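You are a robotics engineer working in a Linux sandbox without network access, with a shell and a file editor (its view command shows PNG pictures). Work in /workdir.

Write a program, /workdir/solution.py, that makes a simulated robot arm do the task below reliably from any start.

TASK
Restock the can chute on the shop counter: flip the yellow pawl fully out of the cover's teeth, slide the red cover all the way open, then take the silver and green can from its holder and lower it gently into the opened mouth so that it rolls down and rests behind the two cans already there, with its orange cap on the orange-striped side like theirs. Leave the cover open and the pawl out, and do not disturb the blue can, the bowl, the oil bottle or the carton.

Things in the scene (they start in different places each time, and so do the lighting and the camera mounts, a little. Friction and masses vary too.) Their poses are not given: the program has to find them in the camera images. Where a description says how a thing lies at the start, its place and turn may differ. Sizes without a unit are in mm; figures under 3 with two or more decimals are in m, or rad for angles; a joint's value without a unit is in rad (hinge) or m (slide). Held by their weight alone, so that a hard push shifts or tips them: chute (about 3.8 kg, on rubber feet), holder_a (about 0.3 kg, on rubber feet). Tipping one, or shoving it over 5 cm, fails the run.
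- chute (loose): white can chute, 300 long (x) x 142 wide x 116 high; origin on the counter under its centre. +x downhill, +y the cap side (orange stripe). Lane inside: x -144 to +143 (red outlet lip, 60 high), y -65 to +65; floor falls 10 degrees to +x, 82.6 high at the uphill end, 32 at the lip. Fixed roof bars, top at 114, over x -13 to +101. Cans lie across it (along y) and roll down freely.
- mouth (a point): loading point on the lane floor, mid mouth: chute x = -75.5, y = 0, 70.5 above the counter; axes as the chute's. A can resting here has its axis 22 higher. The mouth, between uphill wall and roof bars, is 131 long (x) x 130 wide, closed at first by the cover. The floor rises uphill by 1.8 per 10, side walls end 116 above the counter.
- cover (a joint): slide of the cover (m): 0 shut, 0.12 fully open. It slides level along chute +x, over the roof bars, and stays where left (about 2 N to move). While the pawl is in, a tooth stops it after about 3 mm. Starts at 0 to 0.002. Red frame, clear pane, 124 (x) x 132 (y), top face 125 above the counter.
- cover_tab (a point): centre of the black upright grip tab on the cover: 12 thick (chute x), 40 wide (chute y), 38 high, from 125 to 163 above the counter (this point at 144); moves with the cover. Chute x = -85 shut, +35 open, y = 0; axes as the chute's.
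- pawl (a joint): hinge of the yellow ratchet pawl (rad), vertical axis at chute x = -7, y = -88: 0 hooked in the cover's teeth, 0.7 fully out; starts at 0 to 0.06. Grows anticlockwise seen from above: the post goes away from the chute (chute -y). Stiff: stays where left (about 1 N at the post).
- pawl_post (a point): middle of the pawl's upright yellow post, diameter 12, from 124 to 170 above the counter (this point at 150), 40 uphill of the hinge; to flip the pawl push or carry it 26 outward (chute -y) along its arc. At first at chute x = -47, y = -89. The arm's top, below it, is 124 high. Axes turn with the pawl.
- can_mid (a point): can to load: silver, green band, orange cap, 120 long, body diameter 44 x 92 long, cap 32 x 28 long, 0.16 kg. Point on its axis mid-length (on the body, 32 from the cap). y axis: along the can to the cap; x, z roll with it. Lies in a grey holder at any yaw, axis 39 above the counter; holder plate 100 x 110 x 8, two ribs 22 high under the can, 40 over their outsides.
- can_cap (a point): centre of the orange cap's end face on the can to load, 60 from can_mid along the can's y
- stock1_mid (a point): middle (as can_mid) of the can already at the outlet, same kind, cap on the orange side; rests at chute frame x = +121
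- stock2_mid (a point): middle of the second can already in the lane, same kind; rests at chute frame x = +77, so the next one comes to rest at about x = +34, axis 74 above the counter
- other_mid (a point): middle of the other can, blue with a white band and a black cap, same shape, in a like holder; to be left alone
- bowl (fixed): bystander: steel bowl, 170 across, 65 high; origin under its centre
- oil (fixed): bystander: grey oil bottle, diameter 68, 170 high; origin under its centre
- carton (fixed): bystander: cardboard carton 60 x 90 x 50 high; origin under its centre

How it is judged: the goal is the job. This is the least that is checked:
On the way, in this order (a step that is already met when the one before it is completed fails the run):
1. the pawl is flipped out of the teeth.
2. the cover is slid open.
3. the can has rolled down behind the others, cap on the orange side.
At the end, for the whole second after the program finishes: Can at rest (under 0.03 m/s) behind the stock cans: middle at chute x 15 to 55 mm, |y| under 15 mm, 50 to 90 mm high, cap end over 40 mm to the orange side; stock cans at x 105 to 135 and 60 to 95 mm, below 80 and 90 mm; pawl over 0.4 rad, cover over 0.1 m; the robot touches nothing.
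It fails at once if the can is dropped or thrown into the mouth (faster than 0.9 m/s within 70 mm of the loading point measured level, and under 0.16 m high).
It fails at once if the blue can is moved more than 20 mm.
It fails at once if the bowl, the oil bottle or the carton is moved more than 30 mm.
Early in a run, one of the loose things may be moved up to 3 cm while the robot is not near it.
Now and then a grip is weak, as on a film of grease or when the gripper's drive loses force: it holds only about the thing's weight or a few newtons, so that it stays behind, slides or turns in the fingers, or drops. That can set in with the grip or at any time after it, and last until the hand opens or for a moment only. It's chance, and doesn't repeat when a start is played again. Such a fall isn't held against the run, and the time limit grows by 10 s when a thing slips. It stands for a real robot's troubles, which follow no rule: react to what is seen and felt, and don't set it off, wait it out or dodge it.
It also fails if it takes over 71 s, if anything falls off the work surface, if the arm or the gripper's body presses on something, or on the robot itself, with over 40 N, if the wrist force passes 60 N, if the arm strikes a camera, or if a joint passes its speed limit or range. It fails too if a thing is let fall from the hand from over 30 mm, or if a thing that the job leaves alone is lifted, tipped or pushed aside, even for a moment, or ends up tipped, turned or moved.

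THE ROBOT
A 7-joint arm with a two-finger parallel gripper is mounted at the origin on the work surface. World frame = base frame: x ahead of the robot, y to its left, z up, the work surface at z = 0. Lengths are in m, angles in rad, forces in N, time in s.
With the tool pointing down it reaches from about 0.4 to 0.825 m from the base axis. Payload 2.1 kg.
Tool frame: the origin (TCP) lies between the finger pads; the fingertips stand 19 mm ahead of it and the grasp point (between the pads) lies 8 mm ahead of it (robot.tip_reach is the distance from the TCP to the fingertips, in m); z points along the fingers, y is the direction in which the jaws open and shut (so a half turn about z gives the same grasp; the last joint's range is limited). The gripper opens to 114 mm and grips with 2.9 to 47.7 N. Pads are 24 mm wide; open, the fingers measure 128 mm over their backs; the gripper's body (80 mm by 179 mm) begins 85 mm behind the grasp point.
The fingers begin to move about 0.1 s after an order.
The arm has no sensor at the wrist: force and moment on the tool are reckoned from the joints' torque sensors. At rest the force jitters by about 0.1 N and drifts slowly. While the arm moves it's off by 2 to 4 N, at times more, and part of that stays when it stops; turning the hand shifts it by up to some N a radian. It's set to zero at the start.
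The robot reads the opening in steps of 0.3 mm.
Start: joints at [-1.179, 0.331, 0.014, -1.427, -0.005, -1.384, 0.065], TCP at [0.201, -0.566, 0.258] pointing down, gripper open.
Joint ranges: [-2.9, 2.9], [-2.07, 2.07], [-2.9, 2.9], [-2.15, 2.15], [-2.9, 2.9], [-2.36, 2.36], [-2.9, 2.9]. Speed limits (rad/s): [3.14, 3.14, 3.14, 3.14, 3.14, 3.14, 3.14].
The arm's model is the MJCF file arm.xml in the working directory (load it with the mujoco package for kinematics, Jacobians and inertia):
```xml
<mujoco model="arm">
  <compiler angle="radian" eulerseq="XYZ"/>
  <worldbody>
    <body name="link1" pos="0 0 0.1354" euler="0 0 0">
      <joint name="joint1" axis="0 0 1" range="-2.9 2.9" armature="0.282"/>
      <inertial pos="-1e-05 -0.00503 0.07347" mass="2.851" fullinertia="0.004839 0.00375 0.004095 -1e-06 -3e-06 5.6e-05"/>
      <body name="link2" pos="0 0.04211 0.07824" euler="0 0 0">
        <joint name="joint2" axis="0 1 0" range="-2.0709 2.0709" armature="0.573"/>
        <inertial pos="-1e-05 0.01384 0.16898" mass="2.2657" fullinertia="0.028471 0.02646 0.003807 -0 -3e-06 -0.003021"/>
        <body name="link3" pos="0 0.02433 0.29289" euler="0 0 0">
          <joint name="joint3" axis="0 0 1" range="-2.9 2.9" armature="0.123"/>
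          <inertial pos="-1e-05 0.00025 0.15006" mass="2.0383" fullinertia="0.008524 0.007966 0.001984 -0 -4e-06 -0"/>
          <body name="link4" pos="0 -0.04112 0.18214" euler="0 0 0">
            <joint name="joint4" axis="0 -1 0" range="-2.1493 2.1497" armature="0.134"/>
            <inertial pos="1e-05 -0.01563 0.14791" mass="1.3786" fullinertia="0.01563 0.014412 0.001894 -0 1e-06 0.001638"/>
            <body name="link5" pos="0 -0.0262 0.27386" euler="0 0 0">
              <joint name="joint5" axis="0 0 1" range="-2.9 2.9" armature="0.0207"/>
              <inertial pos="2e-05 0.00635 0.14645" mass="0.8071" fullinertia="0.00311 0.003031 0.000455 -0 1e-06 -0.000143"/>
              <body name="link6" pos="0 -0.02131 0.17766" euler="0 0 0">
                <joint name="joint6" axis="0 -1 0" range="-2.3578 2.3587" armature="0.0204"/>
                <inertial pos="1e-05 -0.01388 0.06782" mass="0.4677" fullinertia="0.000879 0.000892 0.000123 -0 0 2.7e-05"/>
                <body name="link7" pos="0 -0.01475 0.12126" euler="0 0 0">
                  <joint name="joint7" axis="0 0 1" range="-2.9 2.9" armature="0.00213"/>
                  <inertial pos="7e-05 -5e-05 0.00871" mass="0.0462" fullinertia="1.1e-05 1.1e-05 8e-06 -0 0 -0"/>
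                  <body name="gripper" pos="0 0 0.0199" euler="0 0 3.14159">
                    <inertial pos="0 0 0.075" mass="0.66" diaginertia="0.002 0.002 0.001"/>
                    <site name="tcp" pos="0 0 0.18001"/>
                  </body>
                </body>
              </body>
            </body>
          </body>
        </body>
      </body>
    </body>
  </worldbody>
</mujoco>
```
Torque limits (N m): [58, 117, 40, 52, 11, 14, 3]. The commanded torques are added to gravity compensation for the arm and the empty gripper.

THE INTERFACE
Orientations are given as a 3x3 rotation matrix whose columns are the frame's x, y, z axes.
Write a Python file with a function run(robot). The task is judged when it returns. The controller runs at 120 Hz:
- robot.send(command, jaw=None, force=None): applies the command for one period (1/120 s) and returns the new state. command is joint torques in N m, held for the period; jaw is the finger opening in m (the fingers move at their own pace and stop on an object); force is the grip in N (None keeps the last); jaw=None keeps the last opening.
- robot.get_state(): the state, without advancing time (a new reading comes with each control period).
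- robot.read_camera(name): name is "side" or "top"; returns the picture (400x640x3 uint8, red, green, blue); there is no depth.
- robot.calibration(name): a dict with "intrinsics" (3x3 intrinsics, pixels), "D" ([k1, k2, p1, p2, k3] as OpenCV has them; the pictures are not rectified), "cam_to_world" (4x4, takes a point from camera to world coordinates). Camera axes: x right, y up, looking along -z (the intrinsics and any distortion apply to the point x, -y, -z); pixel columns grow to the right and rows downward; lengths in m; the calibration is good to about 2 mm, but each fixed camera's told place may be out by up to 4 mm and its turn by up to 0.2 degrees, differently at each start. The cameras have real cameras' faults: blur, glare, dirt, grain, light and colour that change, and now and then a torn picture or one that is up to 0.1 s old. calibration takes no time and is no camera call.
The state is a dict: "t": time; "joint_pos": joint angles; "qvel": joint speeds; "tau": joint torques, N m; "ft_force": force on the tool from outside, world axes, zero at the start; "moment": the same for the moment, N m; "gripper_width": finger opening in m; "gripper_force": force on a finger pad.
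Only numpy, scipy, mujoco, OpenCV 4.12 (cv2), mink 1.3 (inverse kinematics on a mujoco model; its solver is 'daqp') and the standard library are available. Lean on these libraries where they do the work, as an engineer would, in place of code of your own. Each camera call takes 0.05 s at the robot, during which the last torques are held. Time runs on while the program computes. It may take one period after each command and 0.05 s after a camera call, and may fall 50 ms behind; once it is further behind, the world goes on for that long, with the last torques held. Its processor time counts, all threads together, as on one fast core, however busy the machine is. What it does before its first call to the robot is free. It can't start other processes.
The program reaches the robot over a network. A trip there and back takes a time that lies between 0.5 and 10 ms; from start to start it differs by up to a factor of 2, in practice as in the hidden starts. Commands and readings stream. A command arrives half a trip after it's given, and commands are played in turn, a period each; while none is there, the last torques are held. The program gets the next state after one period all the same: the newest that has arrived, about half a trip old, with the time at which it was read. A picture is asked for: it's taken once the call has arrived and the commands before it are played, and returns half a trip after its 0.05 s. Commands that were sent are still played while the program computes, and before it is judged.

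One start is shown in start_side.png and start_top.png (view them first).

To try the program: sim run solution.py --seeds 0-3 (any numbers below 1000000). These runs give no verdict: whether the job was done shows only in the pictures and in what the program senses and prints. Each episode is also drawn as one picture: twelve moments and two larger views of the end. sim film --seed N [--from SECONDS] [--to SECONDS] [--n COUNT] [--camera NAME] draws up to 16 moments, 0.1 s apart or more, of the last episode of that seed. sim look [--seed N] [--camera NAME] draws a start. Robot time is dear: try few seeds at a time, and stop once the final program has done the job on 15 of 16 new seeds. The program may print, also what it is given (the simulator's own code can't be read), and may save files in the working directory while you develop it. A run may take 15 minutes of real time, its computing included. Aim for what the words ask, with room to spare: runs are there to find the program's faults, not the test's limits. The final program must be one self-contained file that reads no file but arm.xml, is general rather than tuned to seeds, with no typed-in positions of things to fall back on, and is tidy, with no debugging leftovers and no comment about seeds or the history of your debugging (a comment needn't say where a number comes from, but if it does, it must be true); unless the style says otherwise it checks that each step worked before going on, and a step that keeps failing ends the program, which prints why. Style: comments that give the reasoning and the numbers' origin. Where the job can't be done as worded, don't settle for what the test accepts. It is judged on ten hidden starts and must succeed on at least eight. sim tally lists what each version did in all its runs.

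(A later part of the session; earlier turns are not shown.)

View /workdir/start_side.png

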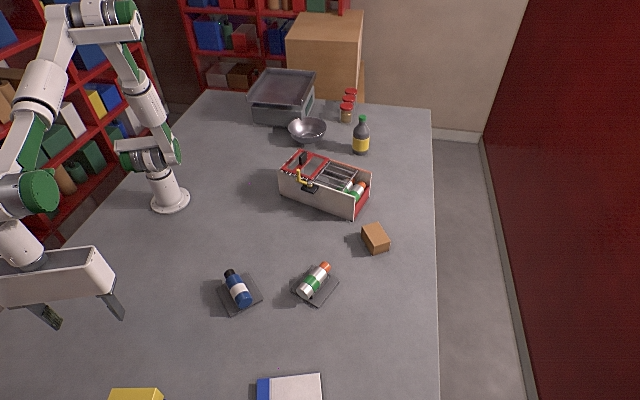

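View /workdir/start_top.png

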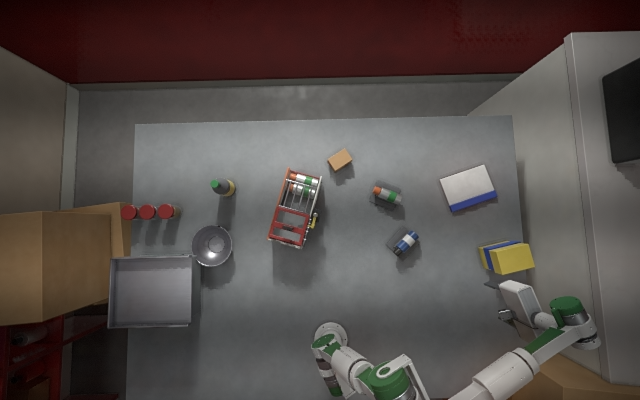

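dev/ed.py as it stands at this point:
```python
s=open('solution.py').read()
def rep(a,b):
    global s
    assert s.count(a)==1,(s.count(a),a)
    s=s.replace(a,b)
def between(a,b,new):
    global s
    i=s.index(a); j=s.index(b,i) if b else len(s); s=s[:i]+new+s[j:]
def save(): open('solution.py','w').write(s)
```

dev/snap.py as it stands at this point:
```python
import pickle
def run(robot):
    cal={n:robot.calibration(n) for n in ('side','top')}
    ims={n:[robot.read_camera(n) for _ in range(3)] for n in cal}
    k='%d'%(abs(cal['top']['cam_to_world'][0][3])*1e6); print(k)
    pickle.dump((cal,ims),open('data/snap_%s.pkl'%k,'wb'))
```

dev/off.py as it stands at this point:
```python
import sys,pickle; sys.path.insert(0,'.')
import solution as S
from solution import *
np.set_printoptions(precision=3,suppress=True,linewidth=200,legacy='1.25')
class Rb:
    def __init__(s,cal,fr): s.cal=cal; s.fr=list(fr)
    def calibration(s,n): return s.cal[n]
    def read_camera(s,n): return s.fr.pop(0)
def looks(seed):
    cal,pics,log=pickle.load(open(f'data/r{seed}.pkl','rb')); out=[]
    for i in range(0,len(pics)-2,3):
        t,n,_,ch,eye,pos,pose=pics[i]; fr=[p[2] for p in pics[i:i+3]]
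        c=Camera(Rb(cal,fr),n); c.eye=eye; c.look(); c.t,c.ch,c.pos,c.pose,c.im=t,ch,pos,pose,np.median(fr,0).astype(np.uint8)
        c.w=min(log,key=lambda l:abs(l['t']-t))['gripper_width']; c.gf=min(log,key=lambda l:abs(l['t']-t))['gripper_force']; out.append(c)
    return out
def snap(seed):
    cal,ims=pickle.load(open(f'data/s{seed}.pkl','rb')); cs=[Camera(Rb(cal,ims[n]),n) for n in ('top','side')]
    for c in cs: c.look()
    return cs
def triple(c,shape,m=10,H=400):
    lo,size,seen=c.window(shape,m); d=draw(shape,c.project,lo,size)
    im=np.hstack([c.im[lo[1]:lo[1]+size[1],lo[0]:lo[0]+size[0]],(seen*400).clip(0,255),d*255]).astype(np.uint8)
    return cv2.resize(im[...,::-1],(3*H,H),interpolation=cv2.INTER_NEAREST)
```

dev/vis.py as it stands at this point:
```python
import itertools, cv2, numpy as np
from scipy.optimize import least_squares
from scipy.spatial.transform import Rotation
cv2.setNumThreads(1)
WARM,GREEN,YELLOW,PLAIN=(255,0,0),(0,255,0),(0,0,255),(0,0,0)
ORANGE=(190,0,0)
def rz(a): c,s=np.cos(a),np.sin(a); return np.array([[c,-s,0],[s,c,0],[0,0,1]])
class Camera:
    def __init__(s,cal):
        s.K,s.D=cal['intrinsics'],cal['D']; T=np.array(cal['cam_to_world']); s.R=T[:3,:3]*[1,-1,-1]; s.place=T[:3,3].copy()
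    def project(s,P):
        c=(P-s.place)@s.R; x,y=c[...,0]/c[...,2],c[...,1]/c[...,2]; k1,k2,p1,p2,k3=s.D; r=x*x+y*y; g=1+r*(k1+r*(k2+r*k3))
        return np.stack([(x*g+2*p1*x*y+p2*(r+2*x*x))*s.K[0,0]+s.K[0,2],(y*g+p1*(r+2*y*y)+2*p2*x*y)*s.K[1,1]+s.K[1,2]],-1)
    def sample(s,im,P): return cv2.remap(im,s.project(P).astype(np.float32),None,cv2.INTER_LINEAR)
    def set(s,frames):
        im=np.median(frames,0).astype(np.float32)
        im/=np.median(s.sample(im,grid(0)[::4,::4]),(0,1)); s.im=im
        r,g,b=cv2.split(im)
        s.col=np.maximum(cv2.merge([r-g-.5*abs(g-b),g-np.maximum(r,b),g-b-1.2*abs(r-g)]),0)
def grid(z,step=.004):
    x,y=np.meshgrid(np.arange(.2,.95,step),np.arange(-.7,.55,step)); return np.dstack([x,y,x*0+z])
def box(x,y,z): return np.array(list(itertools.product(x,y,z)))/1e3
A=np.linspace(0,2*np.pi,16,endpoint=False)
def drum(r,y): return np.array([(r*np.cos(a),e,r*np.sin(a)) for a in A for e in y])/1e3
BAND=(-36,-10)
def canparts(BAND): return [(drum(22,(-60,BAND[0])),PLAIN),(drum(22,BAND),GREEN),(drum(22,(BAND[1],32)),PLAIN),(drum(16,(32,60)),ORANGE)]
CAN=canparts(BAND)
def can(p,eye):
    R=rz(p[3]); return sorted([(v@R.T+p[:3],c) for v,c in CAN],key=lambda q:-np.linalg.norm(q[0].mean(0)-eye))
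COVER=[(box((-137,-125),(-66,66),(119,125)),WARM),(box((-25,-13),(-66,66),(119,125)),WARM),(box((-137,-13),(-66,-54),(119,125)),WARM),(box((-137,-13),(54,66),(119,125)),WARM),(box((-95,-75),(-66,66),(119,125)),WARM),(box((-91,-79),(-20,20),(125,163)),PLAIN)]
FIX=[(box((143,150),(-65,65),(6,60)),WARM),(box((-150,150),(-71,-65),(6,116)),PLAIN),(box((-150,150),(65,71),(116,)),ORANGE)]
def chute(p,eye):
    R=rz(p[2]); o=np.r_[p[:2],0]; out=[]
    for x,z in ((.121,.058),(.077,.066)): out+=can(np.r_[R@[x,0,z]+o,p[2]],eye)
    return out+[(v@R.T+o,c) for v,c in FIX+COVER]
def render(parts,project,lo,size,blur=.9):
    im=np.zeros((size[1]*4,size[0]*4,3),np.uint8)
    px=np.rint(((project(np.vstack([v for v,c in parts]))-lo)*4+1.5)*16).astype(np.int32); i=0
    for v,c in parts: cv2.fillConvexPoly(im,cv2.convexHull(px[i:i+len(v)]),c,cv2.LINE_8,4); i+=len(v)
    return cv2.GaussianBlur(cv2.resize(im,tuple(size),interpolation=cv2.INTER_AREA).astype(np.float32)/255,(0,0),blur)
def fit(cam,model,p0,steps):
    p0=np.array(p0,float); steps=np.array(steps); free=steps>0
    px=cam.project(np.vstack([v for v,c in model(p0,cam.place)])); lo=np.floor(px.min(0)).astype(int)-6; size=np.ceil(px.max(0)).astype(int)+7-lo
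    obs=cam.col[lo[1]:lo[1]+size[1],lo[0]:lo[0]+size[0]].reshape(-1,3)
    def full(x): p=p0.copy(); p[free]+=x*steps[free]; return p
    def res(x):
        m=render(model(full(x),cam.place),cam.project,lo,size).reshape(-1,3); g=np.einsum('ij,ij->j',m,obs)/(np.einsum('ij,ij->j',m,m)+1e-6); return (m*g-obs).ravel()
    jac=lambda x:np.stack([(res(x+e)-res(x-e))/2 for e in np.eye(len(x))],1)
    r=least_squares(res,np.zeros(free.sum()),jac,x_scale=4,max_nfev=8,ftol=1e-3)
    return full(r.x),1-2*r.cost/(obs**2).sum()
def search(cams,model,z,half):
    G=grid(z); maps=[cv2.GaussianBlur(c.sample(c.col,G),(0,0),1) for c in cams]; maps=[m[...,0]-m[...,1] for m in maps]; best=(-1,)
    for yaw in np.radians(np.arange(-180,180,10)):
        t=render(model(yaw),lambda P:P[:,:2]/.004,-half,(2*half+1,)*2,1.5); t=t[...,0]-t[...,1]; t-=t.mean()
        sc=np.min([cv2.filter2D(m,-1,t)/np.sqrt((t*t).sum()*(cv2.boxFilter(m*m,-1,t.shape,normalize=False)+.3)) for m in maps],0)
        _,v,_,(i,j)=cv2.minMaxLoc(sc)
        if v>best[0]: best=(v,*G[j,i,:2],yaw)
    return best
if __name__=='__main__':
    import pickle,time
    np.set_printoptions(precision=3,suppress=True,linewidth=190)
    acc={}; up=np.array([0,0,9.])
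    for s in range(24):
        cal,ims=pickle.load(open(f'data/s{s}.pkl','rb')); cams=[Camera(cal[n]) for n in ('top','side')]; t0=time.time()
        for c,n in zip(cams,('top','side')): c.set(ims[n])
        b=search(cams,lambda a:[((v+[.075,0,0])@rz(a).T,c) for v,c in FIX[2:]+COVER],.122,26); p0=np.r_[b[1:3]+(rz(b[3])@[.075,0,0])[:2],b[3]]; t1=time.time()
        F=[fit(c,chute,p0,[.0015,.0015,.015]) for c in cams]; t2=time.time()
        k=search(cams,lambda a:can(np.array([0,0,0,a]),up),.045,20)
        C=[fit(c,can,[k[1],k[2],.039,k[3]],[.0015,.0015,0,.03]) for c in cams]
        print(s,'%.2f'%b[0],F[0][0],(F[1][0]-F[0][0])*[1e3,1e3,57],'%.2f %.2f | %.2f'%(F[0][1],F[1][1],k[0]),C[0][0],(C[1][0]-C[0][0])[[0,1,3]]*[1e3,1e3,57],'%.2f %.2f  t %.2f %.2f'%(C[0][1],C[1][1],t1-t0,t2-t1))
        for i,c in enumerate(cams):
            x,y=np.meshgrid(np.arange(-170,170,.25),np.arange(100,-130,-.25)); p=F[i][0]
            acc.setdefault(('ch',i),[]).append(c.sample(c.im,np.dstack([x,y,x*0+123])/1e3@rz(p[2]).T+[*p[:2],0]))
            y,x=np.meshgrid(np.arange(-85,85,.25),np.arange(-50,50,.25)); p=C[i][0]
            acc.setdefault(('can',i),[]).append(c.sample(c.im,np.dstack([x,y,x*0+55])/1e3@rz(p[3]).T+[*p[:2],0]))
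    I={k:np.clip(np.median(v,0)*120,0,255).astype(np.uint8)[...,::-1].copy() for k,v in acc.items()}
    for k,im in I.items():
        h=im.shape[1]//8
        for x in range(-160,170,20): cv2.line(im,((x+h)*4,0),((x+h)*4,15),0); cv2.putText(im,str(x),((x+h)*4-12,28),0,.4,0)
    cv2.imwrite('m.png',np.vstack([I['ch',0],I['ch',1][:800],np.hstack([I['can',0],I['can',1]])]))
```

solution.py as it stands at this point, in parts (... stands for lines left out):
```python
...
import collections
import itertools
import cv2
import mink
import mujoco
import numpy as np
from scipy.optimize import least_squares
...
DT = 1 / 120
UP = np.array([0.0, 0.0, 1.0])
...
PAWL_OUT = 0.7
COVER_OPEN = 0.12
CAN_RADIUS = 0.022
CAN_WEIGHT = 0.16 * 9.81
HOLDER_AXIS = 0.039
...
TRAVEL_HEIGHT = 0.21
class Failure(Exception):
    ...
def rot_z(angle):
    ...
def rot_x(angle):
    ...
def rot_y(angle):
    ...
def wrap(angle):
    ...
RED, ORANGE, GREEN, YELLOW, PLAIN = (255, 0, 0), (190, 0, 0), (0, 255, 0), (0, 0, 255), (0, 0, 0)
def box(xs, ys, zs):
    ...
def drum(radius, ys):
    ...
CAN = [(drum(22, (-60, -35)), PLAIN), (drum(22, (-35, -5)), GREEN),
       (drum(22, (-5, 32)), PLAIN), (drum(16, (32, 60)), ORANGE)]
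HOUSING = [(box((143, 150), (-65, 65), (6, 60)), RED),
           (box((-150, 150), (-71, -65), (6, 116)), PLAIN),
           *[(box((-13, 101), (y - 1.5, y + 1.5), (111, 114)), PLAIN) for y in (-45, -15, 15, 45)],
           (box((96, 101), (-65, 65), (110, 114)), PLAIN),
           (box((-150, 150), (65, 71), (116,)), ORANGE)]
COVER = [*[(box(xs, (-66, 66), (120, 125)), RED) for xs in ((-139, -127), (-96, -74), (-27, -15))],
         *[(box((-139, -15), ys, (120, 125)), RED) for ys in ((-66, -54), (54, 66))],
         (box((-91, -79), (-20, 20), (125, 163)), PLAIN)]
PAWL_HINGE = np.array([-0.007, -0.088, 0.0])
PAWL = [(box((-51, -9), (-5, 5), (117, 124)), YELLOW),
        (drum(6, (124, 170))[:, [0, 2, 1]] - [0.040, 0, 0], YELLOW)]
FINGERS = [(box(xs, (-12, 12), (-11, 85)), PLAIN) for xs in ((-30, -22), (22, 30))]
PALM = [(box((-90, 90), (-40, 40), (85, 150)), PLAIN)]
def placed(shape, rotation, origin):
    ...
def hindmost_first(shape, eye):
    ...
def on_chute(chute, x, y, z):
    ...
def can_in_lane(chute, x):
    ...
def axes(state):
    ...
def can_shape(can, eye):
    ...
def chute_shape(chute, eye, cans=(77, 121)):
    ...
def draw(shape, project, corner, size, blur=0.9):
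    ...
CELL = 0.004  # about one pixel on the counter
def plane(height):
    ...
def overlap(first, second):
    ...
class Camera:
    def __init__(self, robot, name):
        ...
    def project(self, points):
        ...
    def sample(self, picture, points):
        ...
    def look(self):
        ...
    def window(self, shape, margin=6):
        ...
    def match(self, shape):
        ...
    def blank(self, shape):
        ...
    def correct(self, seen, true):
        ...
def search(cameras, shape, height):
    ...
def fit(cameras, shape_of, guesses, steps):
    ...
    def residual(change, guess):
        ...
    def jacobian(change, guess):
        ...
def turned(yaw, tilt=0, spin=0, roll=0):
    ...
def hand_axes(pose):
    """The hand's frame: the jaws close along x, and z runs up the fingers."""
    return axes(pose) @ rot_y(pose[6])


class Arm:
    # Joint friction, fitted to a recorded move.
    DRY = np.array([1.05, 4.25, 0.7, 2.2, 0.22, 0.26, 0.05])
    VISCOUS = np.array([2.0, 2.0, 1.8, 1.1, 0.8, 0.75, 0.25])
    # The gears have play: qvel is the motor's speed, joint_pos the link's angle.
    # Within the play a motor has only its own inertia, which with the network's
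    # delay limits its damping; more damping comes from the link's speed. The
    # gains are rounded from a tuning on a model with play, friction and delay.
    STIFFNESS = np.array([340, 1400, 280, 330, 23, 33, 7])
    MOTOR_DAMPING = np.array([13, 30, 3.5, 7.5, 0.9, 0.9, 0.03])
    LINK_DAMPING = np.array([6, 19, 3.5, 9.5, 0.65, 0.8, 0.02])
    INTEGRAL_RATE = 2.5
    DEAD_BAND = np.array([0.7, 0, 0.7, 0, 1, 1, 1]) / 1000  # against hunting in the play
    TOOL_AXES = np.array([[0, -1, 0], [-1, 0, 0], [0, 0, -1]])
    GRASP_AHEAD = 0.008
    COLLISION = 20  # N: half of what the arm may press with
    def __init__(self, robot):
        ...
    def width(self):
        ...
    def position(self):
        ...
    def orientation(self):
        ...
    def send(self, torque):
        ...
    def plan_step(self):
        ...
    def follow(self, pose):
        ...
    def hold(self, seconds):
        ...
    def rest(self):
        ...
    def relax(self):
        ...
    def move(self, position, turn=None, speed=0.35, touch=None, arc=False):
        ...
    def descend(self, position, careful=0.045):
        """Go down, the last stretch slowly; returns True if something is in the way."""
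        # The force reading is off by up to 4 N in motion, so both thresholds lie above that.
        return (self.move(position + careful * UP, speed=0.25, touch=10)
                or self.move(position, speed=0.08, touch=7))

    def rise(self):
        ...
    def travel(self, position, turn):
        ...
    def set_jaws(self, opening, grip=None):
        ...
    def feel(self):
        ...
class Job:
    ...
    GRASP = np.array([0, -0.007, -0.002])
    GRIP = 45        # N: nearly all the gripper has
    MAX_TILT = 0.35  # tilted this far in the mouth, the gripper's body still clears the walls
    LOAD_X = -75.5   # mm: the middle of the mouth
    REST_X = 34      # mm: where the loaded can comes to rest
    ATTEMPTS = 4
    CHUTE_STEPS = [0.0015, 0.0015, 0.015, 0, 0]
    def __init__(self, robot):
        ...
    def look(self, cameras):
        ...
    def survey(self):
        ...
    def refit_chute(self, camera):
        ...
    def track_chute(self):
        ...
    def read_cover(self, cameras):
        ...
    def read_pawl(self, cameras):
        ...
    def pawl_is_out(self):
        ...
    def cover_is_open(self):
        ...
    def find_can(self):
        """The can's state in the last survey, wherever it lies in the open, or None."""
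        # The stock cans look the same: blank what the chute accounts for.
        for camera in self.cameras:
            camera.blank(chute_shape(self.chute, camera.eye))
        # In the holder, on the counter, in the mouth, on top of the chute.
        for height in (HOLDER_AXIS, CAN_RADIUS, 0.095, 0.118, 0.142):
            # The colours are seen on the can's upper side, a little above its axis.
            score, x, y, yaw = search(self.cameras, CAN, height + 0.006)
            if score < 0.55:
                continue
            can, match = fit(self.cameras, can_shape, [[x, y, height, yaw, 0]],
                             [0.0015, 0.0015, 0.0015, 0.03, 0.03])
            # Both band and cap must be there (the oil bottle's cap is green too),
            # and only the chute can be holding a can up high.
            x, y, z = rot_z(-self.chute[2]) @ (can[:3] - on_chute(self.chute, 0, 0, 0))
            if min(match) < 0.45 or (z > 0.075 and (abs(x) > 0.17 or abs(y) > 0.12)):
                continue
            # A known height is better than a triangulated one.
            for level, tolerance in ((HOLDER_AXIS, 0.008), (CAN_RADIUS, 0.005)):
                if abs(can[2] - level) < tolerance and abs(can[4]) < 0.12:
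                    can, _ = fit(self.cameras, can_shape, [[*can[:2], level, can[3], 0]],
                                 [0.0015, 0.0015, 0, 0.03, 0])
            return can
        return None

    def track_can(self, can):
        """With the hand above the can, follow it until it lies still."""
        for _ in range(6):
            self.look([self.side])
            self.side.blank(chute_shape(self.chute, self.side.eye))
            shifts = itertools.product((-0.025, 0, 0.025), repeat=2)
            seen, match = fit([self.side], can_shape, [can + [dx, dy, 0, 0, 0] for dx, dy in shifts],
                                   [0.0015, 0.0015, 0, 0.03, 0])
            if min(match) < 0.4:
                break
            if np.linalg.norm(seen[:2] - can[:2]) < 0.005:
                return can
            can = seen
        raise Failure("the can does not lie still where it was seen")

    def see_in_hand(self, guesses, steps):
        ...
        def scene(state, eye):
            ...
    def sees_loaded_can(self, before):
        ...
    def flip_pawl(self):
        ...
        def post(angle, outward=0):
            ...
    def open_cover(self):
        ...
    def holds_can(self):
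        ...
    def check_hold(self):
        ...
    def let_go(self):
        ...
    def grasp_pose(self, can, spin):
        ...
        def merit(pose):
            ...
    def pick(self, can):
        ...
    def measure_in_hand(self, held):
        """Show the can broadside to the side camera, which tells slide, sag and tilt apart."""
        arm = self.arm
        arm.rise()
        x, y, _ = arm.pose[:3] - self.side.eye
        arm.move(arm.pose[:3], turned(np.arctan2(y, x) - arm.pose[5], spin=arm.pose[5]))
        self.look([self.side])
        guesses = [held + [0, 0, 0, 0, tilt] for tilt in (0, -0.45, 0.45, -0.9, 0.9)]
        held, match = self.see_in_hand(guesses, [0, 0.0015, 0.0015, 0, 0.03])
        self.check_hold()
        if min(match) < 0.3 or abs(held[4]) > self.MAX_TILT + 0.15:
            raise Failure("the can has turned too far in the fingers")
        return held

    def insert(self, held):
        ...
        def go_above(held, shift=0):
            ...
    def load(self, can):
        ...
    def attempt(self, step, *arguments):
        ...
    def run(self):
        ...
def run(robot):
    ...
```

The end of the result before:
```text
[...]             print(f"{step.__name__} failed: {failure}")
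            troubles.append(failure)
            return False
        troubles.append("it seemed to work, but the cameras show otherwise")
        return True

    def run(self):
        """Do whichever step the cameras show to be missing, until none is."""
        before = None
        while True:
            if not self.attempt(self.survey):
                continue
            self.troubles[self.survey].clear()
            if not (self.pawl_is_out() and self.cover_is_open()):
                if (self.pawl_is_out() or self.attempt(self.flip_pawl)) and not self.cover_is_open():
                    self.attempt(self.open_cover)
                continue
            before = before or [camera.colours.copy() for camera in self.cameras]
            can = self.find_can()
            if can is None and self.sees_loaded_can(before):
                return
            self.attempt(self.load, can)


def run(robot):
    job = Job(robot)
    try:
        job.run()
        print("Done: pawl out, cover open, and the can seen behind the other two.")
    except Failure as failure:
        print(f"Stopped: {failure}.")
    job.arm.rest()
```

```bash
cd /workdir; python - <<'E'
import sys; sys.path.insert(0,'dev')
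from ed import *
rep("gains are rounded from a tuning on","gains are based on a tuning on")
rep("                                   [0.0015, 0.0015, 0, 0.03, 0])\n            if min(match) < 0.4:","                              [0.0015, 0.0015, 0, 0.03, 0])\n            if min(match) < 0.4:")
rep('"the can has turned too far in the fingers"','"the can has turned too far in the fingers, or is not seen there"')
rep('''        # The force reading is off by up to 4 N in motion, so both thresholds lie above that.''','''        # The force reading is off by 2 to 4 N in motion, so both thresholds lie above that.''')
save()
E
grep -n -i -e dbg -e seed -e 'print(' solution.py; md5sum solution.py; sim run solution.py --seeds 100-107
```

```text
858:            print(f"{step.__name__} failed: {failure}")
886:        print("Done: pawl out, cover open, and the can seen behind the other two.")
888:        print(f"Stopped: {failure}.")
925955907f73ff32748effe9d2352a94  solution.py
seed 100: ran (36.46 s, 2.2 s of it while the program computed)
  peaks (forces smoothed over 0.04 s; joint_speed as a share of its limit): {'wrist_N': 9.99, 'joint_speed': 0.7}
  printed:
    Done: pawl out, cover open, and the can seen behind the other two.
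seed 101: ran (36.49 s, 2.31 s of it while the program computed)
  peaks (forces smoothed over 0.04 s; joint_speed as a share of its limit): {'wrist_N': 11.01, 'joint_speed': 0.64}
  printed:
    Done: pawl out, cover open, and the can seen behind the other two.
seed 102: ran (37.41 s, 2.11 s of it while the program computed)
  peaks (forces smoothed over 0.04 s; joint_speed as a share of its limit): {'wrist_N': 10.86, 'joint_speed': 0.65}
  printed:
    Done: pawl out, cover open, and the can seen behind the other two.
seed 103: ran (46.66 s, 2.39 s of it while the program computed)
  peaks (forces smoothed over 0.04 s; joint_speed as a share of its limit): {'wrist_N': 11.7, 'joint_speed': 0.66}
  printed:
    Done: pawl out, cover open, and the can seen behind the other two.
seed 104: ran (31.07 s, 6.72 s of it while the program computed)
  peaks (forces smoothed over 0.04 s; joint_speed as a share of its limit): {'wrist_N': 9.71, 'joint_speed': 0.65}
  printed:
    load failed: the can is seen neither in the open nor behind the other two
    load failed: the can is seen neither in the open nor behind the other two
    load failed: the can is seen neither in the open nor behind the other two
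    load failed: the can is seen neither in the open nor behind the other two
    Stopped: load keeps failing: the can is seen neither in the open nor behind the other two.
seed 105: ran (36.52 s, 2.02 s of it while the program computed)
  peaks (forces smoothed over 0.04 s; joint_speed as a share of its limit): {'wrist_N': 11.21, 'joint_speed': 0.64}
  printed:
    Done: pawl out, cover open, and the can seen behind the other two.
seed 106: ran (37.12 s, 2.25 s of it while the program computed)
  peaks (forces smoothed over 0.04 s; joint_speed as a share of its limit): {'wrist_N': 10.51, 'joint_speed': 0.64}
  printed:
    Done: pawl out, cover open, and the can seen behind the other two.
seed 107: ran (37.53 s, 1.98 s of it while the program computed)
  peaks (forces smoothed over 0.04 s; joint_speed as a share of its limit): {'wrist_N': 10.27, 'joint_speed': 0.69}
  printed:
    Done: pawl out, cover open, and the can seen behind the other two.
seed 100 drawn, picture: /workdir/pics/film_54_100.png
seed 101 drawn, picture: /workdir/pics/film_54_101.png
seed 102 drawn, picture: /workdir/pics/film_54_102.png
seed 103 drawn, picture: /workdir/pics/film_54_103.png
seed 104 drawn, picture: /workdir/pics/film_54_104.png
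seed 105 drawn, picture: /workdir/pics/film_54_105.png
seed 106 drawn, picture: /workdir/pics/film_54_106.png
seed 107 drawn, picture: /workdir/pics/film_54_107.png
8 run
```

View /workdir/pics/film_54_104.png

```bash
cd /workdir; cp $(sim film --seed 103 --from 24 --to 41 --n 16 | awk '{print $2}') m.png; sim run dev/snap.py --seeds 103-104 > o.txt; python - <<'E'
import re,os,sys
for s,k in re.findall(r'seed (\d+): ran.*?printed:\s+(\d+)',open('o.txt').read(),re.S): os.rename(f'data/snap_{k}.pkl',f'data/s{s}.pkl')
sys.path.insert(0,'dev')
from off import *
T=[]
for s in (103,104):
    cal,ims=pickle.load(open(f'data/s{s}.pkl','rb')); cs=snap(s)
    T.append(np.hstack([x[110:380,220:470,::-1] for c in cs for x in (ims[c.name][0],(c.colours*600).clip(0,255).astype(np.uint8))]))
cv2.imwrite('z.png',cv2.resize(np.vstack(T),None,fx=2,fy=2))
E
```

View /workdir/z.png

View /workdir/m.png

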